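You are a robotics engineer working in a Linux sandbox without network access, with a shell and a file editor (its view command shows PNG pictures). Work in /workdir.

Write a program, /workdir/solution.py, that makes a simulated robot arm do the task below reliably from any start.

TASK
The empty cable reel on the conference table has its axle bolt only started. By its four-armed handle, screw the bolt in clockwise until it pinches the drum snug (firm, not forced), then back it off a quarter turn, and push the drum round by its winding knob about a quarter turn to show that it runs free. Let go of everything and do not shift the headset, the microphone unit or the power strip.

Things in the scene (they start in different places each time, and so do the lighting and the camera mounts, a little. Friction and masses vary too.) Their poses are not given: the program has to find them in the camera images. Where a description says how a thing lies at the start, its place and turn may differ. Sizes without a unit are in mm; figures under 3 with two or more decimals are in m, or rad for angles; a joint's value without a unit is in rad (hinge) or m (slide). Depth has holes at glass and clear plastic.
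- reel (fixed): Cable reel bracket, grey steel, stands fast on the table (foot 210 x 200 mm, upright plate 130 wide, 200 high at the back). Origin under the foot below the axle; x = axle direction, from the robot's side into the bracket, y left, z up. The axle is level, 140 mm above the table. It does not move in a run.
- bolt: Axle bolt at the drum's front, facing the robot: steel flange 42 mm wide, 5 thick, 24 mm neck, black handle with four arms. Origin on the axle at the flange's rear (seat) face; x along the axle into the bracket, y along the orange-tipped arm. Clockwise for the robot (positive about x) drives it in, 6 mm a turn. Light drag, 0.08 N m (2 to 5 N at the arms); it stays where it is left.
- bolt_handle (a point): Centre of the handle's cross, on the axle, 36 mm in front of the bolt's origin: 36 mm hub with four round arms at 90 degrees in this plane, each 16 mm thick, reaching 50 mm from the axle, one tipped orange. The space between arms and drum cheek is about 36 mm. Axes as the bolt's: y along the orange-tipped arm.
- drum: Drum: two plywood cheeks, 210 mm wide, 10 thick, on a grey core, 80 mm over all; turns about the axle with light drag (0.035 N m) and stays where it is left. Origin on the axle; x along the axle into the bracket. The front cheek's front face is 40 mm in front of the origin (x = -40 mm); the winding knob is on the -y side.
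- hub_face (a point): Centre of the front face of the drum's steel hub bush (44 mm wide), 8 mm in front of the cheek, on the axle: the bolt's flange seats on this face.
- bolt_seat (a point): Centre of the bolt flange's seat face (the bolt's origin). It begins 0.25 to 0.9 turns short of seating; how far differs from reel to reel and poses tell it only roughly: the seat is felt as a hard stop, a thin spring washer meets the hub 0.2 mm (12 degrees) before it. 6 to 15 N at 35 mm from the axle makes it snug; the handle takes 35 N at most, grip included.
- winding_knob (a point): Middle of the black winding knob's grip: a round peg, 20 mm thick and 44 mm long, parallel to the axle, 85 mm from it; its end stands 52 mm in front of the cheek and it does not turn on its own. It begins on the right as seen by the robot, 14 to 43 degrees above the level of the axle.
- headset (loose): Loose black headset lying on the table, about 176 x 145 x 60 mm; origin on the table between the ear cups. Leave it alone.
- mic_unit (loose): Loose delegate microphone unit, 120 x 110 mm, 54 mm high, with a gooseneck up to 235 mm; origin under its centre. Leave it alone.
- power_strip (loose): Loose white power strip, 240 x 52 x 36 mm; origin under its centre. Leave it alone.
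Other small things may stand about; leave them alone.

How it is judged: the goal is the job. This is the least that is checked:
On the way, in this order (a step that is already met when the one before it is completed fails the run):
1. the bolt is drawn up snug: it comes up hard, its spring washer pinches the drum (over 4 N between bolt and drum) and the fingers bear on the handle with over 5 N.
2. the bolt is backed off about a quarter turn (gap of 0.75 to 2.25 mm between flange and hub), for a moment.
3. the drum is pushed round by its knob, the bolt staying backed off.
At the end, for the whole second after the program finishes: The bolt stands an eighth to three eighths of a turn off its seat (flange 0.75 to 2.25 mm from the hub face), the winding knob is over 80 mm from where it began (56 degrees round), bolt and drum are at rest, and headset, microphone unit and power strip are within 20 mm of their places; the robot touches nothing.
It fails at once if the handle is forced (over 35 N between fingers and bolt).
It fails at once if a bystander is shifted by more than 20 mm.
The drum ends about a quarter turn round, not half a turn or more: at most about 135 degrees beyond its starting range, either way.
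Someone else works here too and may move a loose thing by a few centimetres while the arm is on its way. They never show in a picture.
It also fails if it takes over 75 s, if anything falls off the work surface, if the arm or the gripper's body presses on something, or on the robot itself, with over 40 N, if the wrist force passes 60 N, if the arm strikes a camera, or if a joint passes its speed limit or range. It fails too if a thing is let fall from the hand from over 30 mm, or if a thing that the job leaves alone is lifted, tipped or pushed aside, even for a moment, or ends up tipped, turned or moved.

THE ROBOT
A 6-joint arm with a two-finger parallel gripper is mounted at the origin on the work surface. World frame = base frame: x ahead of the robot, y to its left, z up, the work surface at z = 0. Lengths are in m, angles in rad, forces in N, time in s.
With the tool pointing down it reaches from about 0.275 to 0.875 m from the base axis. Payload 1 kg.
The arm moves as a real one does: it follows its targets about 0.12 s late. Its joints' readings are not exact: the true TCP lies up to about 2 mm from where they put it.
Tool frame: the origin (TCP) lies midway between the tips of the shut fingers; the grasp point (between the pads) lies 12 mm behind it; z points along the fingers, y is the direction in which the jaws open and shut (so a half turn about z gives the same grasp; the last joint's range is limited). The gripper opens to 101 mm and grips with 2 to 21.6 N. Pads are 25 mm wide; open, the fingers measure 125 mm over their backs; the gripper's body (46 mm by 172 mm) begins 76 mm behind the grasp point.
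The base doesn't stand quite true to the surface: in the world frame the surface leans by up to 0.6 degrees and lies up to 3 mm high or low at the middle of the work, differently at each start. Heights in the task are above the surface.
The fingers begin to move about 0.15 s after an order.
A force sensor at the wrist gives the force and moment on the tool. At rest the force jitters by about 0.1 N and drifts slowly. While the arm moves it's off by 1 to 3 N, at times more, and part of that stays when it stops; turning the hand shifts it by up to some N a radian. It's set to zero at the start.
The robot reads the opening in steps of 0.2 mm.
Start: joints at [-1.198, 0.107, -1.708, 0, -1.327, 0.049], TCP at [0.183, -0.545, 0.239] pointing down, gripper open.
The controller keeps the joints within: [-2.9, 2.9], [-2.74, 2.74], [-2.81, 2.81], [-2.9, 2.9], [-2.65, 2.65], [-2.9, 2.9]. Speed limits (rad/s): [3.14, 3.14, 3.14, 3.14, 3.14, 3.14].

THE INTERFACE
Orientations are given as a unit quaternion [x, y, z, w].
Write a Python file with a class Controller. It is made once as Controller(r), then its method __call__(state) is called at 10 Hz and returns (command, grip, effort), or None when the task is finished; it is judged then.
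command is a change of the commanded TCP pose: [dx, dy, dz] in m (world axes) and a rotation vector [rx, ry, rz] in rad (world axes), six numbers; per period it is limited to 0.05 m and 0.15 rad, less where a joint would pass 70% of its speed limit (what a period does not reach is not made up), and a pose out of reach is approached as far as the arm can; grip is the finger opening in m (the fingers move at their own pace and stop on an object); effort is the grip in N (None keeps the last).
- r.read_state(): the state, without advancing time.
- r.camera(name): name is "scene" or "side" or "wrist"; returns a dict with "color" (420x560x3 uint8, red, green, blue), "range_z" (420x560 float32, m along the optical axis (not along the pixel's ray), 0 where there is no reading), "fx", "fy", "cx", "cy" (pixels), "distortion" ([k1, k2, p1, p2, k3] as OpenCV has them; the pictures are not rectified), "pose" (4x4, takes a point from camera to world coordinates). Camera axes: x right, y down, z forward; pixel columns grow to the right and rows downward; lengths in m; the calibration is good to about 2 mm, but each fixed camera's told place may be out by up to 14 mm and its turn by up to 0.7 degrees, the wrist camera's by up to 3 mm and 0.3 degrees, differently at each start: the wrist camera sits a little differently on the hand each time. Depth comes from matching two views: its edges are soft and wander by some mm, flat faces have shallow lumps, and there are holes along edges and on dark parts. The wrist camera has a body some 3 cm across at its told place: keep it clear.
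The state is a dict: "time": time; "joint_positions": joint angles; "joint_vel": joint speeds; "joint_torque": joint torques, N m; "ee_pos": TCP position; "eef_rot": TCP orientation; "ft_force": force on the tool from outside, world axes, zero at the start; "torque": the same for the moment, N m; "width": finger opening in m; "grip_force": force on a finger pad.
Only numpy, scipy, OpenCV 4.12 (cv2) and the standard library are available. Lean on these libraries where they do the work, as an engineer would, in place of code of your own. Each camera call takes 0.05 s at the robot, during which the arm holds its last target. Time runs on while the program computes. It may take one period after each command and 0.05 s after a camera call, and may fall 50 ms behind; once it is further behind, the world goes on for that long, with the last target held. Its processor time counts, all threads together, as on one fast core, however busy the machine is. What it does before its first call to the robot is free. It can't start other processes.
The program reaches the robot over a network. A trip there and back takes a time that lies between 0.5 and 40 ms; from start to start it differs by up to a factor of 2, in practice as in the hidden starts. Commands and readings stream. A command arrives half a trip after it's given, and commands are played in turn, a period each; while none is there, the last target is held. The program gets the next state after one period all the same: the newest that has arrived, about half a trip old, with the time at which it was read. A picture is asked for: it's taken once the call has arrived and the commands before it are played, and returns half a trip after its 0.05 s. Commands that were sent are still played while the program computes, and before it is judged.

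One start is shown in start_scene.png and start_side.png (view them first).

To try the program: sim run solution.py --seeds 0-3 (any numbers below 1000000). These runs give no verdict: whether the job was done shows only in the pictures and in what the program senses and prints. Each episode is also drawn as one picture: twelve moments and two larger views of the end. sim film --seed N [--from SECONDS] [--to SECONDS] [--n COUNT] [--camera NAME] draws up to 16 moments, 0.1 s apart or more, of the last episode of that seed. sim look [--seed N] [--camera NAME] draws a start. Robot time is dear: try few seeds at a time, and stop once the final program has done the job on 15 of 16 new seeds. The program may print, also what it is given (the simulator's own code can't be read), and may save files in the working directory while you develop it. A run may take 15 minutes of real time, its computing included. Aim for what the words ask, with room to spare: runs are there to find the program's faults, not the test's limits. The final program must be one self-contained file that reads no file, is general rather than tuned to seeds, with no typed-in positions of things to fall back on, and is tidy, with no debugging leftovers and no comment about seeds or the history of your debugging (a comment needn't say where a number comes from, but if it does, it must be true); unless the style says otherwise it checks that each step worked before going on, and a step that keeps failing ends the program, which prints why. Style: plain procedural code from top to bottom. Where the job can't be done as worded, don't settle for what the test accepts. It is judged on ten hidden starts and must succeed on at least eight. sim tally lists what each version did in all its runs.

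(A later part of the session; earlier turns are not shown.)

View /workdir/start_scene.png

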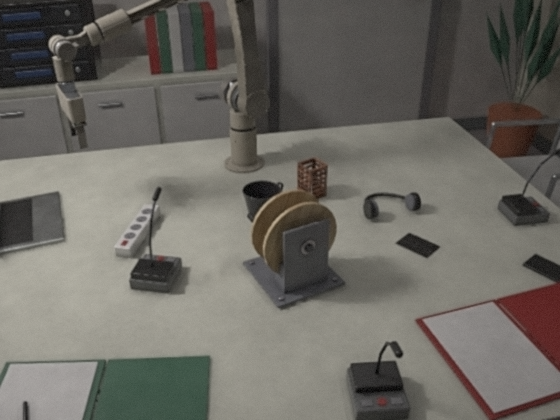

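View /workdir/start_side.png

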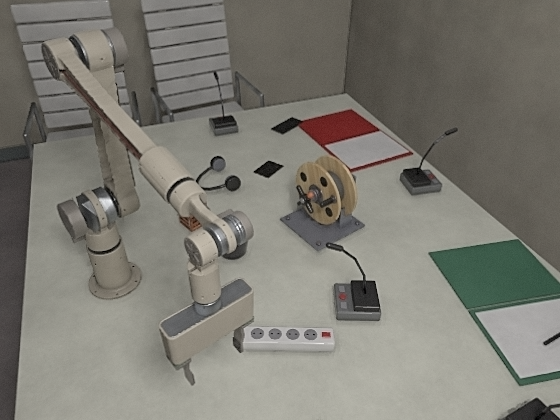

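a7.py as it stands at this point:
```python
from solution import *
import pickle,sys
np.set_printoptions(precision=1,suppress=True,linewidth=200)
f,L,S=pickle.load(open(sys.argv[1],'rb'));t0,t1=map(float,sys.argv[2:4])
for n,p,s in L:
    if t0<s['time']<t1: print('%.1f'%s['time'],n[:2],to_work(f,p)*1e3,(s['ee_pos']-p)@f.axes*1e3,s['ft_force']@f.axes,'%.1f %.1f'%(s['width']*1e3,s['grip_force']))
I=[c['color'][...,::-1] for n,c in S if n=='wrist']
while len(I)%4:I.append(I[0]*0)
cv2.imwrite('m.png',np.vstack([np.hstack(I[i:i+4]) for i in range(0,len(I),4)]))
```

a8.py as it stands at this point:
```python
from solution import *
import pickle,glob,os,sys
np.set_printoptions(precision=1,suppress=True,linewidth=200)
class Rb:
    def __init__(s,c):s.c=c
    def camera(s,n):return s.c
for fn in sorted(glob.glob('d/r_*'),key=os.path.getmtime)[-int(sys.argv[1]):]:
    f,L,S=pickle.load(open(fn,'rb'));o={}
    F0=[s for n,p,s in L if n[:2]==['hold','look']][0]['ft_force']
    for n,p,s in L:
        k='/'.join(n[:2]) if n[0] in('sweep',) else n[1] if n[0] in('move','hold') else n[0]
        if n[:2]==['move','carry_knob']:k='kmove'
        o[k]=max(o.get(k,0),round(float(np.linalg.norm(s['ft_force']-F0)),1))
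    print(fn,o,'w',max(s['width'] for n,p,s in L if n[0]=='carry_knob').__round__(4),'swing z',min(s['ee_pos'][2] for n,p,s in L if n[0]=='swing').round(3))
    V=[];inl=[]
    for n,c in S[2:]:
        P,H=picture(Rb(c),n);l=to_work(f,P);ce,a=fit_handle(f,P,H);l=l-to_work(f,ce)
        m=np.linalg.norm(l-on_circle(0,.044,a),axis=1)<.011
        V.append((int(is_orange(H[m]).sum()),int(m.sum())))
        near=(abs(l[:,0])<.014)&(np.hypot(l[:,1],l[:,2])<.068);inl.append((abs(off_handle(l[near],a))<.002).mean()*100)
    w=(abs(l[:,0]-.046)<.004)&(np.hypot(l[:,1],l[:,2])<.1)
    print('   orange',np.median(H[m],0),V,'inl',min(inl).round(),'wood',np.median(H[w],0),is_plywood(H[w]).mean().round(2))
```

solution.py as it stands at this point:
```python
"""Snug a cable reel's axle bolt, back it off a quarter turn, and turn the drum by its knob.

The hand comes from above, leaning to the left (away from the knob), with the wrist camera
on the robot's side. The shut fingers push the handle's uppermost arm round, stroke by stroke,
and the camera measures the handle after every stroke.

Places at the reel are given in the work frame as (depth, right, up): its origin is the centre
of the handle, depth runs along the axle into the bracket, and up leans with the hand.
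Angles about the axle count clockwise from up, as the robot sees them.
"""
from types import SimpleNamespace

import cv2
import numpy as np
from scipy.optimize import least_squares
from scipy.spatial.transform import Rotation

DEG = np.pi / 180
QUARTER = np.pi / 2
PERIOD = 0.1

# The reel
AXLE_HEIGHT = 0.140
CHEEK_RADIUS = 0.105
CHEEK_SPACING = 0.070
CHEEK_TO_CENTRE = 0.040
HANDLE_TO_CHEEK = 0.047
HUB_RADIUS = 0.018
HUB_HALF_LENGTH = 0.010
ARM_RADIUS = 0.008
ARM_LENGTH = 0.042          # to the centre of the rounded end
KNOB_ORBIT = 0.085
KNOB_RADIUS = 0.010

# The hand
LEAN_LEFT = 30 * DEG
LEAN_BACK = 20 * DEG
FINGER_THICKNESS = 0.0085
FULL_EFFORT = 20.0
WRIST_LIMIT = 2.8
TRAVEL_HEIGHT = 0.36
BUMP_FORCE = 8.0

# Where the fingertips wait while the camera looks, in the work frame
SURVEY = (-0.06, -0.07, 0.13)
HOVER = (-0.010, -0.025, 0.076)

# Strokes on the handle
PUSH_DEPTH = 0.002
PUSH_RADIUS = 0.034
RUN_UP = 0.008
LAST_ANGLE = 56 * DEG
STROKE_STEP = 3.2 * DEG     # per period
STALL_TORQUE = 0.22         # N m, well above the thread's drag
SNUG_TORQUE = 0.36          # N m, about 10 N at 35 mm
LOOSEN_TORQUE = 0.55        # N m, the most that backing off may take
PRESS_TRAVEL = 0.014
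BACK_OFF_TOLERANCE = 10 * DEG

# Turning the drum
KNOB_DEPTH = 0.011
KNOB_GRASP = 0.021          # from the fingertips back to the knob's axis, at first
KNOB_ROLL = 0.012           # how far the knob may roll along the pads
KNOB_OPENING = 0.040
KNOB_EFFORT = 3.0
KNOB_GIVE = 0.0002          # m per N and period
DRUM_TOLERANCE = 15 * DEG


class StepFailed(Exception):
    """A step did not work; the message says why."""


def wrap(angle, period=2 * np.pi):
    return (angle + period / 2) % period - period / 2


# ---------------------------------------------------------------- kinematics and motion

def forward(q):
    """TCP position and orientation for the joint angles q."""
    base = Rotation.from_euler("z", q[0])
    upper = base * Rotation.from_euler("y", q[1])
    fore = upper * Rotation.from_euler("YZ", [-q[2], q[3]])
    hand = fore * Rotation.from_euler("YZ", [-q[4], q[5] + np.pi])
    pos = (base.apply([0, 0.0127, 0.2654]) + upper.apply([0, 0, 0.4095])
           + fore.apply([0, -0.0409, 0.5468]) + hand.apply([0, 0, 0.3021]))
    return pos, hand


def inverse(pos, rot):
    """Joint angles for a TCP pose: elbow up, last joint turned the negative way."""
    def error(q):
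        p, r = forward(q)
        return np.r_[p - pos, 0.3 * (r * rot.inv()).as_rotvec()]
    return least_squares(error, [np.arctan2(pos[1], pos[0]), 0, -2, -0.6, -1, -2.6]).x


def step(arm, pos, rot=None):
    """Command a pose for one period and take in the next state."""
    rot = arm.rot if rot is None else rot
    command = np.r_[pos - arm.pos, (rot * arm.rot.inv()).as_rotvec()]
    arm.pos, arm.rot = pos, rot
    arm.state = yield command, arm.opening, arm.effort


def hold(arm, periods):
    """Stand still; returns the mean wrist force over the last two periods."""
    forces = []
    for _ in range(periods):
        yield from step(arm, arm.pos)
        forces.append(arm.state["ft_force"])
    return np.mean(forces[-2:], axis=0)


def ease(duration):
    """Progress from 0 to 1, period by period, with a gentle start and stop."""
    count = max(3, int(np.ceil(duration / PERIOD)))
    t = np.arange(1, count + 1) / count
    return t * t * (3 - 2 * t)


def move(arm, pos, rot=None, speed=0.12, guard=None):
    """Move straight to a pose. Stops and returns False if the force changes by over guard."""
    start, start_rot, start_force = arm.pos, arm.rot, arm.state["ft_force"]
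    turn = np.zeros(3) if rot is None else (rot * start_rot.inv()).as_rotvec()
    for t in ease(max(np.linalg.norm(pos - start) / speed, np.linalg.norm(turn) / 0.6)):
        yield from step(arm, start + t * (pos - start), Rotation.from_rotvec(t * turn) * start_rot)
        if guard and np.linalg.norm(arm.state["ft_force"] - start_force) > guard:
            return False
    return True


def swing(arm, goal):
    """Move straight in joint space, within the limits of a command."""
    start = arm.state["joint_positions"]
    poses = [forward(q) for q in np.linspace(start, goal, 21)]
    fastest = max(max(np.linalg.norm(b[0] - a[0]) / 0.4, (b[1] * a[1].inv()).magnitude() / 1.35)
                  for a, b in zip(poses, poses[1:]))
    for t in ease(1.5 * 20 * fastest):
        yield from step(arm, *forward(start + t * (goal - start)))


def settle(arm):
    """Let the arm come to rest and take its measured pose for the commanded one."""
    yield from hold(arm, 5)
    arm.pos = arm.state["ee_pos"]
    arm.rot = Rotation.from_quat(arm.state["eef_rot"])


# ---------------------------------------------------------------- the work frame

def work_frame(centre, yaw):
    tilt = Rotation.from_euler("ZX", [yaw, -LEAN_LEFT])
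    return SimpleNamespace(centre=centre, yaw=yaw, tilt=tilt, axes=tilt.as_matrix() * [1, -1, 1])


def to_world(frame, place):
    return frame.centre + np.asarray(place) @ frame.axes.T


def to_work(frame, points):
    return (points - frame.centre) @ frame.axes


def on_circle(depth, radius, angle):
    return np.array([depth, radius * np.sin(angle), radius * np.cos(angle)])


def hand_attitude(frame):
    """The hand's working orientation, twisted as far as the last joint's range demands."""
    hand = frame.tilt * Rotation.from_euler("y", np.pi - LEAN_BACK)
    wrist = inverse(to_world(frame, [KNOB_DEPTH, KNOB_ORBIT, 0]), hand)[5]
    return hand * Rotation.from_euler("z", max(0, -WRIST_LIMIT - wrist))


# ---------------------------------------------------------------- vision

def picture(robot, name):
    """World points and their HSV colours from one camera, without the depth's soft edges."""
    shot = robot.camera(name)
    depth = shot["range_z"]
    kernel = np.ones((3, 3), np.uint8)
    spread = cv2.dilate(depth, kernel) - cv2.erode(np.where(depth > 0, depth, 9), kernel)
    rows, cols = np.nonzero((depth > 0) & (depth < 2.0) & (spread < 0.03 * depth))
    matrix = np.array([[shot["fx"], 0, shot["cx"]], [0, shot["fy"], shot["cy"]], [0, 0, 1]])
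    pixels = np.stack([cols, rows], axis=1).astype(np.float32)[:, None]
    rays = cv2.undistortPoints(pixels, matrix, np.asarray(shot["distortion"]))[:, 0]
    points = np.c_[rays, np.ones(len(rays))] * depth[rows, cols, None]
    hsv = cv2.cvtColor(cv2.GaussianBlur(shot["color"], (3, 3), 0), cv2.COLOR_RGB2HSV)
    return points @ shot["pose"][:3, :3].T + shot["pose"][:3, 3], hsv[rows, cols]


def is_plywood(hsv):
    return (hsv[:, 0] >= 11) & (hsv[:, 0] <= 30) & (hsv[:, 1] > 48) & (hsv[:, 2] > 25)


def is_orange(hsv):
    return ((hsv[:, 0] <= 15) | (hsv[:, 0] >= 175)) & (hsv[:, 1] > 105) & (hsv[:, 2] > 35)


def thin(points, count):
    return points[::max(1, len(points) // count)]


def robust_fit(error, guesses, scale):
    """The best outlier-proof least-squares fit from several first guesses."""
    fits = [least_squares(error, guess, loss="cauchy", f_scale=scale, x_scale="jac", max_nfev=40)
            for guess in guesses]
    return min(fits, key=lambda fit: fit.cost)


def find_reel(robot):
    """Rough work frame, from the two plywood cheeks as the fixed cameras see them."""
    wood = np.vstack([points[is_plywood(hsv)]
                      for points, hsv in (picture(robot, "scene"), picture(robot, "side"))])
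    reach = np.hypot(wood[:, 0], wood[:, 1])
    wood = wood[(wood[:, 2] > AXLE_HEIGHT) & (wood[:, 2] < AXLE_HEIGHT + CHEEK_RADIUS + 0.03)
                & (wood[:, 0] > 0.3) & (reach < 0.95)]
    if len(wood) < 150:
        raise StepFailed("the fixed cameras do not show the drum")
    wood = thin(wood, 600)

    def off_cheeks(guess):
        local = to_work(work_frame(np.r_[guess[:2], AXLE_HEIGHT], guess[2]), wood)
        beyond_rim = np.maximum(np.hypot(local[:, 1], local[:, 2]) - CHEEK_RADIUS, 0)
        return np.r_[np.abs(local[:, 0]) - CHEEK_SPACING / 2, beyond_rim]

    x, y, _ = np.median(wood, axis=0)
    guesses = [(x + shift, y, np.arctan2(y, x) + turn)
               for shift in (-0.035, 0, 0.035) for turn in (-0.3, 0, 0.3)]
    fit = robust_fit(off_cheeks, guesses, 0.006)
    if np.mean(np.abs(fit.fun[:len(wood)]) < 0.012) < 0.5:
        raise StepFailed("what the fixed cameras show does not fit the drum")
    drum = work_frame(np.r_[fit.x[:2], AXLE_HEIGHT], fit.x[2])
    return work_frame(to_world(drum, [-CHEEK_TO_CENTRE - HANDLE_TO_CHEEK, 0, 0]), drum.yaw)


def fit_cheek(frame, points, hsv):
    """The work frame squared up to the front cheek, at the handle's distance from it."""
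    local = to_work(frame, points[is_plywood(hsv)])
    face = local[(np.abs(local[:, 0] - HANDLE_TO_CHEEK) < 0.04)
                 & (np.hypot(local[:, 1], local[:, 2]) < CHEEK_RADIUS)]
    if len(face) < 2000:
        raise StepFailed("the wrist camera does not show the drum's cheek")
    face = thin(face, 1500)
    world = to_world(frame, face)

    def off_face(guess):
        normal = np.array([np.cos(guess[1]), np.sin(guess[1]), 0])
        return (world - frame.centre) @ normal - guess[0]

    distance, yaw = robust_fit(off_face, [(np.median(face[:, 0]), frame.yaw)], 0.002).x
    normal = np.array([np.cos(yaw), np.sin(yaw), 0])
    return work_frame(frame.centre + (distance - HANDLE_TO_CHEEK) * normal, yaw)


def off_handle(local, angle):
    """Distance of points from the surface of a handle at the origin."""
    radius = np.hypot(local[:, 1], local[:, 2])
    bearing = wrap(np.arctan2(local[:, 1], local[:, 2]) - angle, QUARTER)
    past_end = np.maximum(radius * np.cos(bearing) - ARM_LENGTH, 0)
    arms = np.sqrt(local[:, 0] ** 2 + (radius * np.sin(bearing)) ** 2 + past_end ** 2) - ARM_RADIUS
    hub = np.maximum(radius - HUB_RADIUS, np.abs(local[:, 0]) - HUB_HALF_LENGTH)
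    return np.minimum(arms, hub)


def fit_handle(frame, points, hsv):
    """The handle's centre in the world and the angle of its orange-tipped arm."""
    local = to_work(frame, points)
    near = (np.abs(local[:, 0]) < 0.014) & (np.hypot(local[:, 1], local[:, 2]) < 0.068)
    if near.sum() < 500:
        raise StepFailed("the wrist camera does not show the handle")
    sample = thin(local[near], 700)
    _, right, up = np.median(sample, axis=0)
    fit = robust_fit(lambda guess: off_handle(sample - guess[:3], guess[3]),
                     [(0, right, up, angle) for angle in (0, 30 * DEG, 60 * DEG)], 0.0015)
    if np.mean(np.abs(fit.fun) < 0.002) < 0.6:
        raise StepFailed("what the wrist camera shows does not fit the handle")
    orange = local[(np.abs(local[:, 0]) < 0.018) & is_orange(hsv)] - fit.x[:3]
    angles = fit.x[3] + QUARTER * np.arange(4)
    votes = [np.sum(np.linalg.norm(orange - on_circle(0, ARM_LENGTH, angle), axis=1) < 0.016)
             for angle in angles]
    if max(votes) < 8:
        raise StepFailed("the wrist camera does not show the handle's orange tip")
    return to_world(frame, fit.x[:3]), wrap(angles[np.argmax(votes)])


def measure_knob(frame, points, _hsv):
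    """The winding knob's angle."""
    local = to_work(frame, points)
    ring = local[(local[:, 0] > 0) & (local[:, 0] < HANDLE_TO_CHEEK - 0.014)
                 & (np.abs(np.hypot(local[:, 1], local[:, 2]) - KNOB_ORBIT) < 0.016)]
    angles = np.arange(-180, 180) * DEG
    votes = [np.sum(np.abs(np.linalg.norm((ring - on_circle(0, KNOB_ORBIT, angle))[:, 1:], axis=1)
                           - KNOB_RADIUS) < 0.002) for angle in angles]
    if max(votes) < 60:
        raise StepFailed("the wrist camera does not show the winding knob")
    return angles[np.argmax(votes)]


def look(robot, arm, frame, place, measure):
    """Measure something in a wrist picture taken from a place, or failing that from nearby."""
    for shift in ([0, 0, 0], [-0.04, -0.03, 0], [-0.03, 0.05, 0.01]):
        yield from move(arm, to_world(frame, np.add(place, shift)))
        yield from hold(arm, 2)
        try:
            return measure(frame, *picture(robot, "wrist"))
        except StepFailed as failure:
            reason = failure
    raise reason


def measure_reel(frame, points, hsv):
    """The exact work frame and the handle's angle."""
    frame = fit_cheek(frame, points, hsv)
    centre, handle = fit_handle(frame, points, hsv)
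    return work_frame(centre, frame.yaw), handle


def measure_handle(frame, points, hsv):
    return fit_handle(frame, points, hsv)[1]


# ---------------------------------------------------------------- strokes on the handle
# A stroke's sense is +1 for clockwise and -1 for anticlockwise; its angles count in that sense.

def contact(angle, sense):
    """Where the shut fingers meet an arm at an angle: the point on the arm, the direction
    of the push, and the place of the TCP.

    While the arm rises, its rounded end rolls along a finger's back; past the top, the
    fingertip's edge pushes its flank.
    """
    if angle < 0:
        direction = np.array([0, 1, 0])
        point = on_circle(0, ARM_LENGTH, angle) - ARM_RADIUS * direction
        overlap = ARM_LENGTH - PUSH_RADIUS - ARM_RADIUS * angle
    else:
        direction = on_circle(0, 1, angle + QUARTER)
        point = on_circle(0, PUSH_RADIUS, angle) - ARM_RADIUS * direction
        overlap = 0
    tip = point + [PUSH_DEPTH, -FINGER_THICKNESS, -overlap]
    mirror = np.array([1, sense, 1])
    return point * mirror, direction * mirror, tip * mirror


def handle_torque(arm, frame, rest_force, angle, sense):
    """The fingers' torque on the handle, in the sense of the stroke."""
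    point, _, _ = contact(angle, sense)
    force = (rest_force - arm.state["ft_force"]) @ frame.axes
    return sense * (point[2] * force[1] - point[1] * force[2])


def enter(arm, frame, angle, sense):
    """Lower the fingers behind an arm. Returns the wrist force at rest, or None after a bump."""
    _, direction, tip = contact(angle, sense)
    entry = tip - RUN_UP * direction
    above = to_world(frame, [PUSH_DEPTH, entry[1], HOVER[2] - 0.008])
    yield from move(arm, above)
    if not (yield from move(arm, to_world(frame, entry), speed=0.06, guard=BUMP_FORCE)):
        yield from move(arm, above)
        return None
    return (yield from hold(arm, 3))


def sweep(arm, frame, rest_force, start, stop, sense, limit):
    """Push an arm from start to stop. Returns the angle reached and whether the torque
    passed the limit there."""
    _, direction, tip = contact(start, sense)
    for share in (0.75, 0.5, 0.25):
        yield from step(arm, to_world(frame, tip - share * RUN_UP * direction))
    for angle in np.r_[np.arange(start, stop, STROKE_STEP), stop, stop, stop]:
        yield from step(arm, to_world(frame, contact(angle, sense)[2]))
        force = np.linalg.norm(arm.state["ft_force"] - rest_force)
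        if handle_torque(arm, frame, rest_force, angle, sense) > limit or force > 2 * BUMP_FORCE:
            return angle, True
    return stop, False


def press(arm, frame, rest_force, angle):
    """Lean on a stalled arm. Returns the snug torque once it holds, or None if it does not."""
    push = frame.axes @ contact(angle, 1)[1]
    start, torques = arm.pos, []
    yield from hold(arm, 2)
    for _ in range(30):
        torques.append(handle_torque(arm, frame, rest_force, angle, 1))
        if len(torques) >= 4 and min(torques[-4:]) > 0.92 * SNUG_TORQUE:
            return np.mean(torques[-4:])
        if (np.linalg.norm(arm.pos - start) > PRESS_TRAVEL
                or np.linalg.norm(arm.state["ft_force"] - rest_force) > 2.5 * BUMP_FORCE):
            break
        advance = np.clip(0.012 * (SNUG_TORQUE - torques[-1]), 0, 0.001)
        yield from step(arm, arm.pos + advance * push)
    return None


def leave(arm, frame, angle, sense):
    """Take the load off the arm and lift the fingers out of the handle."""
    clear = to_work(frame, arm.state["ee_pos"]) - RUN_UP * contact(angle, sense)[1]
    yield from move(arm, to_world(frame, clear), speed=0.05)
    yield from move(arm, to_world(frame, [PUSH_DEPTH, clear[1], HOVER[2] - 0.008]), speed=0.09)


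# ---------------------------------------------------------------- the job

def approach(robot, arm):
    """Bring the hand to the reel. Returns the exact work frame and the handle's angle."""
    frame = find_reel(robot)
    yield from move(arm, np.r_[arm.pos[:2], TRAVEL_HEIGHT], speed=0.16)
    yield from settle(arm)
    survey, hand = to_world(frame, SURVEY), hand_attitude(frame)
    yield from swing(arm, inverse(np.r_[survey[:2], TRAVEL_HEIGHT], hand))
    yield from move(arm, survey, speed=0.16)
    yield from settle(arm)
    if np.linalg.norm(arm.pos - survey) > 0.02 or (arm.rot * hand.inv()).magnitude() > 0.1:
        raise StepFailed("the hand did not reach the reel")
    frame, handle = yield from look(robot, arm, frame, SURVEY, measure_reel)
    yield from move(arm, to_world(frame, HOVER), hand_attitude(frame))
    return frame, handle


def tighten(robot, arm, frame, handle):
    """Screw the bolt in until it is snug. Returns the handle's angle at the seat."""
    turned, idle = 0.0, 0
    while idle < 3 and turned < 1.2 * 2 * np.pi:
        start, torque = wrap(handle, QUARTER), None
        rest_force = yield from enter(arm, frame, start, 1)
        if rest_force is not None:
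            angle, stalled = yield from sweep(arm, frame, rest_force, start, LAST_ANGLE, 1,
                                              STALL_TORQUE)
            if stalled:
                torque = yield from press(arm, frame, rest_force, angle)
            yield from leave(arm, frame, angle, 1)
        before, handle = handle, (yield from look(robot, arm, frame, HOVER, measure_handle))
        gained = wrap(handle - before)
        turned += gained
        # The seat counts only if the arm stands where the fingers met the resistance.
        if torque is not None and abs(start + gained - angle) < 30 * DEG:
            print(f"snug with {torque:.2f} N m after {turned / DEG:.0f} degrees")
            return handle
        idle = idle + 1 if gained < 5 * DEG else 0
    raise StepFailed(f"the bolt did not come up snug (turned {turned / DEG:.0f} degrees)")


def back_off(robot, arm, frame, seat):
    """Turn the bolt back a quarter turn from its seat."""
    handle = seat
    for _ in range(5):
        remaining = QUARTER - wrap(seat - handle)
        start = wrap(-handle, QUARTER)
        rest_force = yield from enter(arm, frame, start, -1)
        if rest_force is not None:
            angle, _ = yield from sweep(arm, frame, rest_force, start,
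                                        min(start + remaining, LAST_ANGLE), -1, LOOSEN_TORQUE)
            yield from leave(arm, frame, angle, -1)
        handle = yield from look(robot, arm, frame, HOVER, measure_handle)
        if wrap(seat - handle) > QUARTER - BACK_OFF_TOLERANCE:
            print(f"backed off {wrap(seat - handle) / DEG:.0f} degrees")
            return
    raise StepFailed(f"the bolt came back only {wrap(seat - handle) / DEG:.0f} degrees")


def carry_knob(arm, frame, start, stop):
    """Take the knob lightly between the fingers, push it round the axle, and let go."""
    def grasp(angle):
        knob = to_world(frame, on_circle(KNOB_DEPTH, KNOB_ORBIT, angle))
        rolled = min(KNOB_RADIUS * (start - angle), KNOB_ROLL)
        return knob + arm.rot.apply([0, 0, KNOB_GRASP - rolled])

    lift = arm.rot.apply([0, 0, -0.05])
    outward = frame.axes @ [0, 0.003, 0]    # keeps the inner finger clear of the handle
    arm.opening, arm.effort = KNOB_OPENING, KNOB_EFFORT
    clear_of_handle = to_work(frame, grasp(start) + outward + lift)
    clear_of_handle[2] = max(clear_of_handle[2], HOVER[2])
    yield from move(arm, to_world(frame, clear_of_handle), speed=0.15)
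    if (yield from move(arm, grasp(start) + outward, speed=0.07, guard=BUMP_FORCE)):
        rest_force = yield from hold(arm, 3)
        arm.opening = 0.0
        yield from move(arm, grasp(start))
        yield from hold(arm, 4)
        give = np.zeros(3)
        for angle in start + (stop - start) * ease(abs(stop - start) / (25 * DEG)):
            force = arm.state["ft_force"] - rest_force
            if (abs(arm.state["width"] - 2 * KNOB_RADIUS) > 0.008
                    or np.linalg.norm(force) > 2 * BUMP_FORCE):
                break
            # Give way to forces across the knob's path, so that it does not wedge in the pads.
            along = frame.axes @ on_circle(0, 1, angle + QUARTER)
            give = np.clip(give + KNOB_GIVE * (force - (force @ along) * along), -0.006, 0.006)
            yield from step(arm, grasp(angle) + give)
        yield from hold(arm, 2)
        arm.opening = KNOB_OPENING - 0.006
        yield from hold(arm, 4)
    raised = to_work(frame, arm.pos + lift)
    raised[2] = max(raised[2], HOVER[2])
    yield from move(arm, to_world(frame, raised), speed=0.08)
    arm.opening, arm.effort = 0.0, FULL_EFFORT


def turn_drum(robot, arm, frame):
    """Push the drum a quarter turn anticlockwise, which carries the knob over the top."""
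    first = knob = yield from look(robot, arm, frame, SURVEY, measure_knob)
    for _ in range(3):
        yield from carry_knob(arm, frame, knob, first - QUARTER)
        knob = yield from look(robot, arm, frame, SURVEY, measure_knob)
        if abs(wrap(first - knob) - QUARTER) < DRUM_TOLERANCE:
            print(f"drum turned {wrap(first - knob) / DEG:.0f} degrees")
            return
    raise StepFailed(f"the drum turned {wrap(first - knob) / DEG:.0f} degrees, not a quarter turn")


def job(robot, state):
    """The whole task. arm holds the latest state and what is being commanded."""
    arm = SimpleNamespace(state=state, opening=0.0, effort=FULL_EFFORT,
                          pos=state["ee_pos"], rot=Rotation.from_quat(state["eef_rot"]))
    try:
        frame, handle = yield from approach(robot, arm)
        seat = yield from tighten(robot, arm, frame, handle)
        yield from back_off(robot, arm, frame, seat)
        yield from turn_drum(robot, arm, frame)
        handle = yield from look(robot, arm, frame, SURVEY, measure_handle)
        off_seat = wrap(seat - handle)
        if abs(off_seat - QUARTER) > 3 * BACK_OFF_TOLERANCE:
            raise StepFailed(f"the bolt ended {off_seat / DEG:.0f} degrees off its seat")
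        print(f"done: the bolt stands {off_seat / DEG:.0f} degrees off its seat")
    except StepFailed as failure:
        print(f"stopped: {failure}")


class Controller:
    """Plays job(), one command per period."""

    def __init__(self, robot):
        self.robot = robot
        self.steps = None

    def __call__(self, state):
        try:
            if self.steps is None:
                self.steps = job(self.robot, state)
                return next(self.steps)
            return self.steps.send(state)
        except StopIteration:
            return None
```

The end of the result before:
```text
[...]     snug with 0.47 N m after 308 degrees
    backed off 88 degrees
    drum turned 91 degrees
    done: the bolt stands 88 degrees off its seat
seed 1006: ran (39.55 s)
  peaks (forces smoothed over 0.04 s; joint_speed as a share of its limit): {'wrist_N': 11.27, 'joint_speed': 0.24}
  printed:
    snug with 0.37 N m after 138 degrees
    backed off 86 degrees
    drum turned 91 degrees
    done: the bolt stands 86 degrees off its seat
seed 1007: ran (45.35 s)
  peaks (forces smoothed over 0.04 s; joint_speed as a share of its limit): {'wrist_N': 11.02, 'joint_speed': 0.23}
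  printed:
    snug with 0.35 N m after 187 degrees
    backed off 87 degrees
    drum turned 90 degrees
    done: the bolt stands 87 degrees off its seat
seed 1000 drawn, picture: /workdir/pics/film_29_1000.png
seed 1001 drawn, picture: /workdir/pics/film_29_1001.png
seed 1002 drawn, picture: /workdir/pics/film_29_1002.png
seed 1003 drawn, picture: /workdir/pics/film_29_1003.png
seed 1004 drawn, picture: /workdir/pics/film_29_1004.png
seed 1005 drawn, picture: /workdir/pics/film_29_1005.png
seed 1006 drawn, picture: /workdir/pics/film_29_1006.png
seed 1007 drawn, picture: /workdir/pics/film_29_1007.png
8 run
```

```bash
cd /workdir; cat solution.py dbg_tail.py > dbg.py; sim run dbg.py --seeds 1001,1005 | grep -v drawn
```

View /workdir/pics/film_29_1001.png

```text
seed 1001: ran (68.15 s)
  peaks (forces smoothed over 0.04 s; joint_speed as a share of its limit): {'wrist_N': 10.51, 'joint_speed': 0.27}
  printed:
    FAIL what the wrist camera shows does not fit the handle
     t8.9 handle 148.4 [-2.4 -0.7 -3.1]
    reel [ 0.557 -0.147  0.137] 12.2 coarse err [ 0.2 -0.7 -3.1]
     t16.3 handle -126.4 [1.6 0.2 0.6]
     t22.6 handle -36.1 [3.  0.2 0.7]
     t29.0 handle 53.4 [4.6 0.4 0.8]
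     t34.2 handle 92.5 [5.3 0.5 0.7]
    snug with 0.35 N m after 304 degrees
     t39.4 handle 31.7 [4.1 0.3 0.6]
     t44.3 handle -0.1 [3.7 0.3 0.7]
    backed off 93 degrees
     t45.4 knob 96
     t52.9 knob 83
     t59.9 knob 80
     t66.8 knob 78
    stopped: the drum turned 18 degrees, not a quarter turn
    qmin [-1.2  -0.53 -2.47 -0.78 -1.56 -2.84] qmax [ 0.38  0.12 -1.52  0.   -0.54  0.05]
    d/r_0.557_-0.147.pkl
seed 1005: ran (52.63 s)
  peaks (forces smoothed over 0.04 s; joint_speed as a share of its limit): {'wrist_N': 15.51, 'joint_speed': 0.26}
  printed:
     t8.1 handle -93.7 [ -2.  -12.1   3.5]
    reel [ 0.543 -0.145  0.137] 9.5 coarse err [ -9.1 -12.5   3.7]
     t13.9 handle -37.7 [1.2 0.1 0.6]
     t20.4 handle 51.8 [2.7 0.4 0.7]
     t26.9 handle 141.6 [4.3 0.2 0.6]
     t33.3 handle -145.3 [5.5 0.2 0.6]
    snug with 0.47 N m after 308 degrees
     t39.9 handle 126.4 [4.  0.1 0.6]
    backed off 88 degrees
     t40.9 knob 95
     t50.7 knob 4
    drum turned 91 degrees
     t51.2 handle 126.7 [ 3.5 -0.2 -0. ]
    done: the bolt stands 88 degrees off its seat
    qmin [-1.2  -0.52 -2.38 -0.79 -1.55 -2.84] qmax [ 0.32  0.11 -1.53  0.   -0.56  0.05]
    d/r_0.543_-0.145.pkl
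2 run
```

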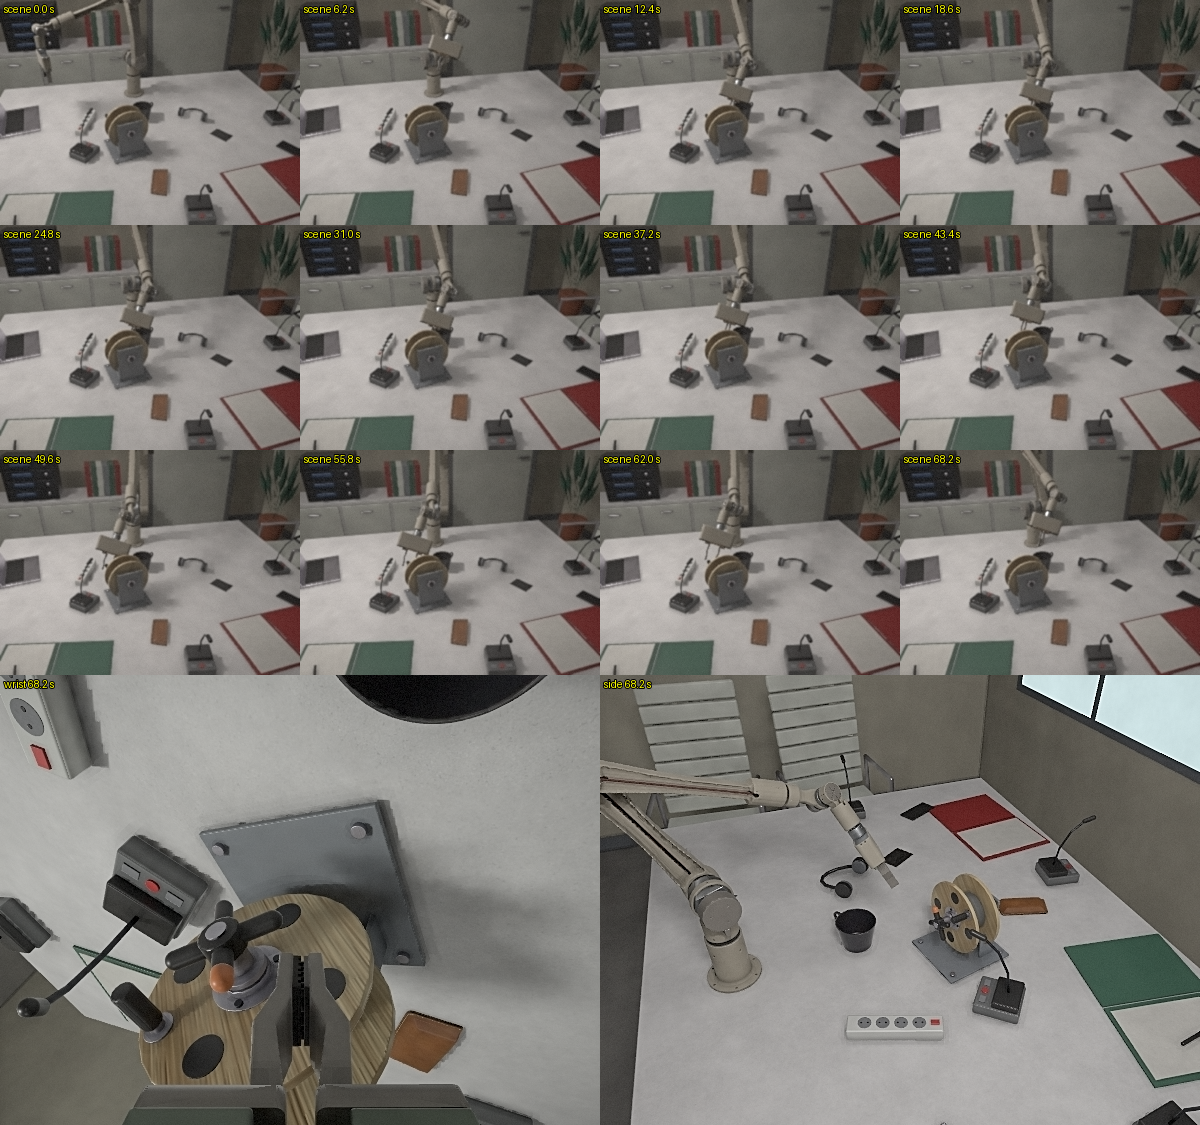

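```bash
cd /workdir; python3 a7.py d/r_0.543_-0.145.pkl 29.9 32.5; python3 a7.py d/r_0.557_-0.147.pkl 48.8 51;  cat > a9.py <<'E'
from solution import *
import pickle
for c,yaw in(([.557,-.147,.14],12),([.47,-.15,.14],15),([.62,.15,.14],-15)):
  for lean in(30,40):
    for back in(10,20,30):
      tilt=Rotation.from_euler('ZX',[yaw,-lean],degrees=True);h=tilt*Rotation.from_euler('y',180-back,degrees=True)
      print(c,yaw,lean,back,[np.round(inverse(c+tilt.apply([p[0],-p[1],p[2]]),h)[3:]/DEG).tolist() for p in(SURVEY,(0,.055,.02),(0,.085,0))])
class Rb:
    def __init__(s,c):s.c=c
    def camera(s,n):return s.c[n]
f,L,S=pickle.load(open('d/r_0.557_-0.147.pkl','rb'))
f0=find_reel(Rb(dict(S[:2])));P,H=picture(Rb(dict(S[2:3])),'wrist');f1=fit_cheek(f0,P,H);print(to_work(f,f0.centre),to_work(f,f1.centre),f1.yaw-f.yaw)
l=to_work(f1,P);near=(abs(l[:,0])<.014)&(np.hypot(l[:,1],l[:,2])<.068);sm=thin(l[near],700);m=np.median(sm,0);print(m)
for a in range(0,90,10):
    r=robust_fit(lambda g:off_handle(sm-g[:3],g[3]),[(0,m[1],m[2],a*DEG)],.0015);print(a,r.x[:3].round(4),r.x[3]/DEG,r.cost,(abs(r.fun)<.002).mean(),r.nfev)
E
python3 a9.py
```

```text
30.0 ['sweep', 'tighten'] [  2.  -18.9  33.5] [-0.5 -3.4 -1.5] [ 0.3 -2.7  0.1] 0.4 1.1
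30.1 ['sweep', 'tighten'] [  2.  -16.5  34. ] [-0.4 -3.4 -1.4] [ 0.7 -3.1  0.3] 0.4 1.1
30.2 ['sweep', 'tighten'] [  2.  -14.6  34.4] [-0.4 -3.  -1.2] [ 1.2 -2.6 -0.2] 0.4 1.1
30.3 ['sweep', 'tighten'] [  2.  -12.7  34.7] [-0.3 -2.9 -1. ] [ 1.3 -2.8 -0.1] 0.4 1.1
30.4 ['sweep', 'tighten'] [  2.  -10.7  34.9] [-0.3 -2.9 -0.9] [ 1.5 -2.4 -0.1] 0.4 1.1
30.5 ['sweep', 'tighten'] [ 2.  -8.8 34.9] [-0.8 -1.7 -0.7] [ 0.9 -0.6 -0.8] 0.4 0.2
30.6 ['sweep', 'tighten'] [ 2.  -6.8 34.9] [ 0.2 -3.   0.1] [ 0.6 -3.5  1.2] 0.4 1.0
30.7 ['sweep', 'tighten'] [ 2.  -4.9 34.7] [ 0.2 -2.6  0.3] [ 0.6 -2.6  1.3] 0.4 1.1
30.8 ['sweep', 'tighten'] [ 2.  -3.  34.5] [ 0.1 -2.8  0.3] [ 0.8 -2.6  1.3] 0.4 1.1
30.9 ['sweep', 'tighten'] [ 2.  -1.  34.1] [-0.7 -1.6 -0.1] [ 1.1 -0.6 -0.1] 0.4 0.3
31.0 ['sweep', 'tighten'] [ 2.   0.9 33.7] [-0.6 -2.2 -0.1] [ 0.6 -1.7  0.2] 0.4 0.4
31.1 ['sweep', 'tighten'] [ 2.   2.7 33.1] [-0.7 -2.8 -0. ] [ 0.4 -2.2  1.4] 0.4 1.0
31.2 ['sweep', 'tighten'] [ 2.   4.5 32.4] [-0.7 -3.1  0. ] [ 0.9 -2.1  1. ] 0.4 1.2
31.3 ['sweep', 'tighten'] [ 2.   6.3 31.6] [-0.7 -3.   0.4] [-0.  -2.6  2.6] 0.4 2.0
31.4 ['sweep', 'tighten'] [ 2.   8.1 30.7] [-0.5 -3.   0.7] [ 0.3 -2.9  1.7] 0.4 1.2
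31.5 ['sweep', 'tighten'] [ 2.   9.8 29.8] [ 0.2 -3.1  1.7] [-1.1 -4.6  5. ] 0.4 2.8
31.6 ['sweep', 'tighten'] [ 2.  11.4 28.7] [ 0.3 -4.4  2.2] [-3.  -6.7  8. ] 0.4 4.7
31.7 ['hold', 'press'] [ 2.  11.4 28.7] [ 0.4 -4.   1.8] [-4.6 -9.  10.8] 0.4 6.3
31.8 ['hold', 'press'] [ 2.  11.4 28.7] [ 0.3 -4.   1.7] [-5.2 -8.9 11.5] 0.4 6.5
31.9 ['press', 'tighten'] [ 2.  11.4 28.7] [ 0.4 -3.9  1.8] [-5.3 -9.2 11.6] 0.4 6.5
32.0 ['press', 'tighten'] [ 2.  11.4 28.7] [ 0.4 -4.   1.7] [-5.3 -9.  11.5] 0.4 6.5
32.1 ['press', 'tighten'] [ 2.  11.4 28.7] [ 0.4 -4.   1.8] [-5.3 -9.  11.5] 0.4 6.5
32.2 ['move', 'leave'] [ 2.1  9.  30.7] [ 0.3 -1.5 -0.2] [-5.  -9.  11.3] 0.4 6.5
32.3 ['move', 'leave'] [ 2.3  4.5 34.4] [ 0.   2.5 -3.4] [-2.4 -6.4  7.3] 0.4 4.2
32.4 ['move', 'leave'] [ 2.4  2.1 36.4] [-0.3  3.9 -3.9] [ 0.2 -1.8  0. ] 0.4 0.4
32.5 ['move', 'leave'] [ 2.3  2.1 41.3] [ 0.1  2.9 -5.9] [ 1.6 -0.1  0.1] 0.4 0.0
48.8 ['move', 'carry_knob'] [ 18.2  84.5 -28.6] [0.7 1.3 0.1] [ 0.9  3.2 -0.4] 29.0 2.8
48.9 ['hold', 'carry_knob'] [ 18.2  84.5 -28.6] [0.6 1.5 0.1] [ 1.2  1.3 -1. ] 29.0 2.9
49.0 ['hold', 'carry_knob'] [ 18.2  84.5 -28.6] [0.6 1.4 0.1] [ 1.5  2.9 -1.4] 29.0 2.9
49.1 ['hold', 'carry_knob'] [ 18.2  84.5 -28.6] [0.6 1.4 0.1] [ 1.8  3.  -1.1] 29.0 2.9
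49.2 ['hold', 'carry_knob'] [ 18.2  84.5 -28.6] [0.6 1.4 0.2] [ 1.9  3.7 -1.6] 29.0 2.9
49.3 ['hold', 'carry_knob'] [ 18.2  84.5 -28.6] [0.6 1.4 0.2] [ 2.1  4.2 -1.6] 29.0 2.9
49.4 ['hold', 'carry_knob'] [ 18.2  84.5 -28.6] [0.6 1.4 0.3] [ 2.5  4.8 -1.7] 29.0 2.9
49.5 ['hold', 'carry_knob'] [ 18.2  84.5 -28.6] [0.6 1.3 0.3] [ 2.6  5.1 -1.6] 29.0 2.9
49.6 ['hold', 'carry_knob'] [ 18.2  84.5 -28.6] [-0.1  0.7  0.1] [ 1.4  3.2 -0.7] 30.8 0.3
49.7 ['hold', 'carry_knob'] [ 18.2  84.5 -28.6] [-3.  -2.4 -2.6] [ 0.3  3.1 -0.9] 33.7 0.2
49.8 ['hold', 'carry_knob'] [ 18.2  84.5 -28.6] [-3.1 -2.7 -2.4] [ 0.6  2.4 -0.9] 33.9 0.3
49.9 ['move', 'carry_knob'] [ 17.9  84.5 -27.1] [-2.9 -2.9 -4. ] [ 0.5  2.7 -0.9] 34.1 0.5
50.0 ['move', 'carry_knob'] [ 17.2  84.5 -22.8] [-2.3 -2.9 -7.6] [ 1.2  2.9 -2.1] 34.1 0.8
50.1 ['move', 'carry_knob'] [ 16.2  84.5 -16.3] [ -1.2  -2.4 -10.2] [ 0.7  2.  -1.9] 34.1 0.6
50.2 ['move', 'carry_knob'] [14.8 84.5 -7.9] [ -0.6  -2.3 -12.4] [ 0.1  1.6 -1.6] 34.1 0.3
50.3 ['move', 'carry_knob'] [13.2 84.5  1.9] [  0.1  -2.  -14. ] [-0.2  1.9 -0.9] 34.1 0.1
50.4 ['move', 'carry_knob'] [11.5 84.5 12.6] [  1.4  -0.9 -14.3] [ 1.2  2.2 -0.5] 34.1 0.2
50.5 ['move', 'carry_knob'] [ 9.6 84.5 23.7] [  1.4  -0.5 -15. ] [-0.4  1.3 -1.8] 34.1 0.2
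50.6 ['move', 'carry_knob'] [ 7.8 84.5 34.8] [  2.   -0.7 -14.7] [-0.   0.5 -0.7] 34.1 0.0
50.7 ['move', 'carry_knob'] [ 6.1 84.5 45.5] [  1.6  -0.7 -14.6] [ 0.9  1.4 -0.4] 34.1 0.0
50.8 ['move', 'carry_knob'] [ 4.5 84.5 55.3] [  0.9  -1.3 -14.3] [ 0.4  1.3 -0.8] 34.1 0.0
50.9 ['move', 'carry_knob'] [ 3.1 84.5 63.6] [  1.   -0.8 -12.3] [ 1.   1.5 -1.5] 34.1 0.0
[0.557, -0.147, 0.14] 12 30 10 [[-34.0, -64.0, -163.0], [-35.0, -49.0, -178.0], [-34.0, -47.0, -182.0]]
[0.557, -0.147, 0.14] 12 30 20 [[-37.0, -55.0, -162.0], [-35.0, -37.0, -180.0], [-33.0, -34.0, -185.0]]
[0.557, -0.147, 0.14] 12 30 30 [[-41.0, -45.0, -162.0], [-33.0, -24.0, -184.0], [-28.0, -21.0, -191.0]]
[0.557, -0.147, 0.14] 12 40 10 [[-46.0, -66.0, -150.0], [-50.0, -51.0, -164.0], [-50.0, -48.0, -167.0]]
[0.557, -0.147, 0.14] 12 40 20 [[-52.0, -58.0, -148.0], [-55.0, -39.0, -162.0], [-54.0, -36.0, -166.0]]
[0.557, -0.147, 0.14] 12 40 30 [[-58.0, -48.0, -145.0], [-63.0, -25.0, -157.0], [-61.0, -22.0, -162.0]]
[0.47, -0.15, 0.14] 15 30 10 [[-33.0, -69.0, -166.0], [-33.0, -48.0, -184.0], [-32.0, -45.0, -188.0]]
[0.47, -0.15, 0.14] 15 30 20 [[-34.0, -62.0, -168.0], [-29.0, -37.0, -190.0], [-26.0, -34.0, -196.0]]
[0.47, -0.15, 0.14] 15 30 30 [[-34.0, -55.0, -172.0], [-19.0, -26.0, -202.0], [-12.0, -23.0, -213.0]]
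[0.47, -0.15, 0.14] 15 40 10 [[-44.0, -71.0, -152.0], [-49.0, -50.0, -168.0], [-48.0, -46.0, -173.0]]
[0.47, -0.15, 0.14] 15 40 20 [[-48.0, -65.0, -153.0], [-50.0, -38.0, -170.0], [-49.0, -34.0, -176.0]]
[0.47, -0.15, 0.14] 15 40 30 [[-50.0, -59.0, -156.0], [-50.0, -24.0, -175.0], [-45.0, -20.0, -183.0]]
[0.62, 0.15, 0.14] -15 30 10 [[-25.0, -92.0, -125.0], [-29.0, -80.0, -133.0], [-30.0, -78.0, -134.0]]
[0.62, 0.15, 0.14] -15 30 20 [[-33.0, -85.0, -121.0], [-37.0, -72.0, -127.0], [-38.0, -70.0, -128.0]]
[0.62, 0.15, 0.14] -15 30 30 [[-42.0, -78.0, -115.0], [-47.0, -65.0, -120.0], [-47.0, -63.0, -121.0]]
[0.62, 0.15, 0.14] -15 40 10 [[-30.0, -99.0, -124.0], [-35.0, -88.0, -131.0], [-36.0, -86.0, -132.0]]
[0.62, 0.15, 0.14] -15 40 20 [[-37.0, -92.0, -121.0], [-42.0, -81.0, -126.0], [-43.0, -79.0, -127.0]]
[0.62, 0.15, 0.14] -15 40 30 [[-45.0, -85.0, -116.0], [-51.0, -74.0, -120.0], [-52.0, -72.0, -121.0]]
[-0.00024456  0.00071162  0.00313946] [0.00240822 0.00071243 0.00313899] -0.0003537897785819144
[-0.00824303 -0.00589299  0.01255674]
0 [-0.0017 -0.0073  0.0083] -32.49446466797123 0.0009854653133120205 0.5312883435582823 18
10 [-0.002  -0.0008 -0.0028] -31.672090147726202 0.00015936452239593622 0.992638036809816 13
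20 [-0.002  -0.0008 -0.0028] 58.32790737927843 0.00015936452239478344 0.992638036809816 15
30 [-0.0017 -0.0073  0.0083] 57.512518216996185 0.0009854646176774668 0.5325153374233129 22
40 [-0.002  -0.0008 -0.0028] 58.32790831406299 0.00015936452239496504 0.992638036809816 15
50 [-0.002  -0.0008 -0.0028] 58.327908316465454 0.00015936452239509352 0.992638036809816 11
60 [-0.0017 -0.0073  0.0083] 57.51665424990315 0.0009854556833258626 0.5300613496932516 20
70 [-0.002  -0.0008 -0.0028] 58.327905519951045 0.00015936452239481493 0.992638036809816 14
80 [-0.002  -0.0008 -0.0028] 58.327907600166704 0.0001593645223948248 0.992638036809816 10
```

```bash
cd /workdir; python3 - <<'E'
s=open('solution.py').read()
def rep(a,b):
    global s
    assert s.count(a)==1,a
    s=s.replace(a,b)
rep('''and the camera measures the handle after every stroke.
''','''and the camera measures the handle after every stroke. For the knob the hand makes a half turn,
which leaves the last joint the range to keep the jaws square to it.
''')
rep("WRIST_LIMIT = 2.8\n","WRIST_LIMIT = 2.82\n")
rep("HOVER = (-0.010, -0.025, 0.076)\n","HOVER = (-0.010, -0.025, 0.076)\nOVERHEAD = (-0.08, 0.0, 0.14)\n")
rep('''    return SimpleNamespace(centre=centre, yaw=yaw, tilt=tilt, axes=tilt.as_matrix() * [1, -1, 1])
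''','''    return SimpleNamespace(centre=centre, yaw=yaw, axes=tilt.as_matrix() * [1, -1, 1],
                           hand=tilt * Rotation.from_euler("y", np.pi - LEAN_BACK))
''')
a=s.index('def hand_attitude');b=s.index('# ---------------------------------------------------------------- vision')
s=s[:a]+'''def stroke_attitude(frame):
    """The hand's orientation at the handle, twisted as far as the last joint's range demands."""
    rightmost = to_world(frame, [0, ARM_LENGTH + 2 * ARM_RADIUS, 0])
    wrist = inverse(rightmost, frame.hand)[5]
    return frame.hand * Rotation.from_euler("z", max(0, -WRIST_LIMIT - wrist))


'''+s[b:]
s=s.replace('hand_attitude','stroke_attitude')
a=s.index('def fit_handle');b=s.index('def look(')
s=s[:a]+'''def fit_handle(frame, points):
    """The work frame centred on the handle, and the angle of one of its four arms."""
    local = to_work(frame, points)
    near = local[(np.abs(local[:, 0]) < 0.014) & (np.hypot(local[:, 1], local[:, 2]) < 0.068)]
    if len(near) < 500:
        raise StepFailed("the wrist camera does not show the handle")
    near = thin(near, 500)
    _, right, up = np.median(near, axis=0)
    # The camera sees the handle's upper side, so the centre lies below the points' middle.
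    guesses = [(0, *centre, angle) for centre in ((0, 0), (right, up - 0.012))
               for angle in (0, 30 * DEG, 60 * DEG)]
    fit = robust_fit(lambda guess: off_handle(near - guess[:3], guess[3]), guesses, 0.0015)
    if np.mean(np.abs(fit.fun) < 0.002) < 0.7:
        raise StepFailed("what the wrist camera shows does not fit the handle")
    return work_frame(to_world(frame, fit.x[:3]), frame.yaw), fit.x[3]


def measure_handle(frame, points, hsv):
    """The work frame centred on the handle, and the angle of its orange-tipped arm."""
    frame, any_arm = fit_handle(frame, points)
    orange = to_work(frame, points[is_orange(hsv)])
    angles = any_arm + QUARTER * np.arange(4)
    votes = [np.sum(np.linalg.norm(orange - on_circle(0, ARM_LENGTH, angle), axis=1) < 0.014)
             for angle in angles]
    if max(votes) < 12:
        raise StepFailed("the wrist camera does not show the handle's orange tip")
    return frame, wrap(angles[np.argmax(votes)])


def measure_reel(frame, points, hsv):
    """The exact work frame from a rough one, and the angle of the orange-tipped arm."""
    return measure_handle(fit_cheek(frame, points, hsv), points, hsv)


def measure_drum(frame, points, _hsv):
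    """The angles of the winding knob and of one of the handle's arms."""
    frame, any_arm = fit_handle(frame, points)
    local = to_work(frame, points)
    ring = local[(local[:, 0] > 0) & (local[:, 0] < HANDLE_TO_CHEEK - 0.016)
                 & (np.abs(np.hypot(local[:, 1], local[:, 2]) - KNOB_ORBIT) < 0.016)]
    angles = np.arange(-180, 180) * DEG
    votes = [np.sum(np.abs(np.linalg.norm((ring - on_circle(0, KNOB_ORBIT, angle))[:, 1:], axis=1)
                           - KNOB_RADIUS) < 0.002) for angle in angles]
    if max(votes) < 60:
        raise StepFailed("the wrist camera does not show the winding knob")
    return angles[np.argmax(votes)], any_arm


'''+s[b:]
a=s.index('def measure_reel(frame, points, hsv):\n    """The exact work frame and');b=s.index('# ---------------------------------------------------------------- strokes')
s=s[:a]+s[b:]
rep('''        before, handle = handle, (yield from look(robot, arm, frame, HOVER, measure_handle))
''','''        before = handle
        _, handle = yield from look(robot, arm, frame, HOVER, measure_handle)
''')
rep('''        handle = yield from look(robot, arm, frame, HOVER, measure_handle)
        if wrap(seat''','''        _, handle = yield from look(robot, arm, frame, HOVER, measure_handle)
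        if wrap(seat''')
rep('''    start, torques = arm.pos, []
    yield from hold(arm, 2)
''','''    start, torques = arm.pos, []
    # The robot trails its commands: take back the stroke's last step before it adds to the load.
    yield from step(arm, arm.pos - PUSH_RADIUS * STROKE_STEP * push)
    yield from hold(arm, 2)
''')
a=s.index('def turn_drum');b=s.index('def job(')
s=s[:a]+'''def turn_drum(robot, arm, frame):
    """Push the drum a quarter turn anticlockwise, which carries the knob over the top.
    Returns the angle of one of the handle's arms afterwards."""
    first, _ = yield from look(robot, arm, frame, SURVEY, measure_drum)
    over_knob = to_world(frame, [OVERHEAD[0] / 2, KNOB_ORBIT, OVERHEAD[2]])
    yield from swing(arm, inverse(over_knob, frame.hand) + [0, 0, 0, 0, 0, np.pi])
    knob = first
    for _ in range(3):
        yield from carry_knob(arm, frame, knob, first - QUARTER)
        knob, any_arm = yield from look(robot, arm, frame, OVERHEAD, measure_drum)
        if abs(wrap(first - knob) - QUARTER) < DRUM_TOLERANCE:
            print(f"drum turned {wrap(first - knob) / DEG:.0f} degrees")
            return any_arm
    raise StepFailed(f"the drum turned {wrap(first - knob) / DEG:.0f} degrees, not a quarter turn")


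'''+s[b:]
rep('''        yield from turn_drum(robot, arm, frame)
        handle = yield from look(robot, arm, frame, SURVEY, measure_handle)
        off_seat = wrap(seat - handle)
''','''        any_arm = yield from turn_drum(robot, arm, frame)
        off_seat = QUARTER + wrap(seat - any_arm, QUARTER)
''')
open('solution.py','w').write(s)
s=open('dbg_tail.py').read()
a=s.index('_fh=');b=s.index('_job=')
s=s[:a]+'''_fh=measure_handle
def measure_handle(f,p,h):
    try:o=_fh(f,p,h)
    except StepFailed as e: print('FAIL',e);raise
    print(' t%.1f handle %.1f'%(_LOG[-1][2]['time'],o[1]/DEG),(to_work(f,o[0].centre)*1e3).round(1));return o
_mk=measure_drum
def measure_drum(f,p,h):
    try:o=_mk(f,p,h)
    except StepFailed as e: print('FAIL',e);raise
    print(' t%.1f knob %.0f'%(_LOG[-1][2]['time'],o[0]/DEG));return o
'''+s[b:]
open('dbg_tail.py','w').write(s)
s=open('a8.py').read();s=s[:s.index('    V=[]')];open('a8.py','w').write(s)
E
cat > a10.py <<'E'
from solution import *
import pickle,glob,time
class Rb:
    def __init__(s,c):s.c=c
    def camera(s,n):return s.c[n]
rng=np.random.default_rng(0);bad=0;n=0;tt=[]
for fn in glob.glob('d/r_*'):
    f,L,S=pickle.load(open(fn,'rb'));P,H=picture(Rb(dict(S[2:3])),'wrist')
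    for k in range(12):
        g=work_frame(f.centre+rng.uniform(-.022,.022,3)*[1,1,.3],f.yaw+rng.uniform(-.08,.08));n+=1;t=time.time()
        try:
            r,a=measure_reel(g,P,H)
            if np.linalg.norm(r.centre-f.centre)>.002:bad+=1;print('off',fn,to_work(f,r.centre))
        except StepFailed as e:bad+=1;print(fn,e,to_work(f,g.centre))
        tt.append(time.time()-t)
print(bad,n,np.mean(tt))
E
python3 a10.py; cat solution.py dbg_tail.py > dbg.py; sim run dbg.py --seeds 1001,1005,1002; python3 a8.py 3
```

```text
0 120 0.03752151330312093
seed 1001: ran (58.78 s, 0.12 s of it while the program computed)
  peaks (forces smoothed over 0.04 s; joint_speed as a share of its limit): {'wrist_N': 12.42, 'joint_speed': 0.36}
  printed:
     t8.2 handle 148.1 [-2.2 -1.1 -3. ]
    reel [ 0.557 -0.147  0.137] 12.1 coarse err [ 0.3 -1.1 -3. ]
     t15.3 handle -127.2 [1.4 0.4 0.5]
     t21.8 handle -36.8 [2.8 0.4 0.5]
     t28.3 handle 52.7 [4.3 0.6 0.6]
     t33.9 handle 92.4 [5.  0.6 0.5]
    snug with 0.37 N m after 304 degrees
     t39.1 handle 31.9 [3.9 0.4 0.5]
     t44.0 handle -0.2 [3.4 0.5 0.6]
    backed off 93 degrees
     t45.0 knob 96
     t57.3 knob 3
    drum turned 93 degrees
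    done: the bolt stands 92 degrees off its seat
    qmin [-1.2  -0.52 -2.37 -0.78 -1.56 -2.81] qmax [ 0.3   0.12 -1.52  0.   -0.53  0.15]
    d/r_0.557_-0.147.pkl
seed 1005: ran (55.14 s, 0.18 s of it while the program computed)
  peaks (forces smoothed over 0.04 s; joint_speed as a share of its limit): {'wrist_N': 13.3, 'joint_speed': 0.35}
  printed:
     t8.2 handle -93.7 [ -2.2 -12.    3.4]
    reel [ 0.542 -0.145  0.137] 9.5 coarse err [ -9.4 -12.4   3.7]
     t14.0 handle -37.9 [1.3 0.1 0.5]
     t20.6 handle 51.6 [2.9 0.4 0.7]
     t27.2 handle 141.3 [4.3 0.4 0.5]
     t33.6 handle -145.3 [5.7 0.3 0.7]
    snug with 0.36 N m after 308 degrees
     t40.3 handle 126.4 [4.2 0.3 0.6]
    backed off 88 degrees
     t41.4 knob 95
     t53.6 knob 2
    drum turned 93 degrees
    done: the bolt stands 88 degrees off its seat
    qmin [-1.2  -0.54 -2.38 -0.79 -1.55 -2.82] qmax [ 0.32  0.11 -1.53  0.   -0.56  0.22]
    d/r_0.542_-0.145.pkl
seed 1002: ran (56.68 s, 0.07 s of it while the program computed)
  peaks (forces smoothed over 0.04 s; joint_speed as a share of its limit): {'wrist_N': 8.89, 'joint_speed': 0.37}
  printed:
     t8.3 handle -87.0 [-1.1  3.4  1.1]
    reel [ 0.519 -0.134  0.143] -4.3 coarse err [3.5 3.5 1. ]
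     t14.0 handle -36.9 [ 0.9 -0.1  0.5]
     t20.4 handle 50.9 [ 2.3 -0.1  0.5]
     t27.0 handle 140.5 [ 3.8 -0.1  0.4]
     t31.7 handle 157.1 [ 4.1 -0.3  0.4]
    snug with 0.40 N m after 244 degrees
     t36.0 handle 128.6 [ 3.6 -0.3  0.5]
     t41.9 handle 69.3 [ 2.6 -0.2  0.4]
    backed off 88 degrees
     t43.0 knob 83
     t55.2 knob -8
    drum turned 91 degrees
    done: the bolt stands 88 degrees off its seat
    qmin [-1.2  -0.43 -2.29 -0.79 -1.55 -2.76] qmax [ 0.43  0.11 -1.53  0.   -0.77  0.53]
    d/r_0.519_-0.134.pkl
seed 1001 drawn, picture: /workdir/pics/film_34_1001.png
seed 1002 drawn, picture: /workdir/pics/film_34_1002.png
seed 1005 drawn, picture: /workdir/pics/film_34_1005.png
3 run
d/r_0.542_-0.145.pkl {'approach': 2.0, 'settle': 1.4, 'swing': 2.5, 'look': 2.1, 'enter': 2.1, 'sweep/tighten': 10.7, 'leave': 11.4, 'press': 14.0, 'sweep/back_off': 5.8, 'kmove': 2.0, 'carry_knob': 8.8} w 0.02 swing z 0.214
d/r_0.519_-0.134.pkl {'approach': 2.4, 'settle': 1.8, 'swing': 3.3, 'look': 3.0, 'enter': 2.1, 'sweep/tighten': 5.7, 'leave': 8.9, 'press': 9.3, 'sweep/back_off': 4.4, 'kmove': 3.6, 'carry_knob': 3.1} w 0.02 swing z 0.219
d/r_0.557_-0.147.pkl {'approach': 3.1, 'settle': 1.6, 'swing': 2.8, 'look': 2.6, 'enter': 1.6, 'sweep/tighten': 7.8, 'leave': 12.3, 'press': 12.6, 'sweep/back_off': 3.7, 'kmove': 2.8, 'carry_knob': 9.7} w 0.02 swing z 0.213
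```

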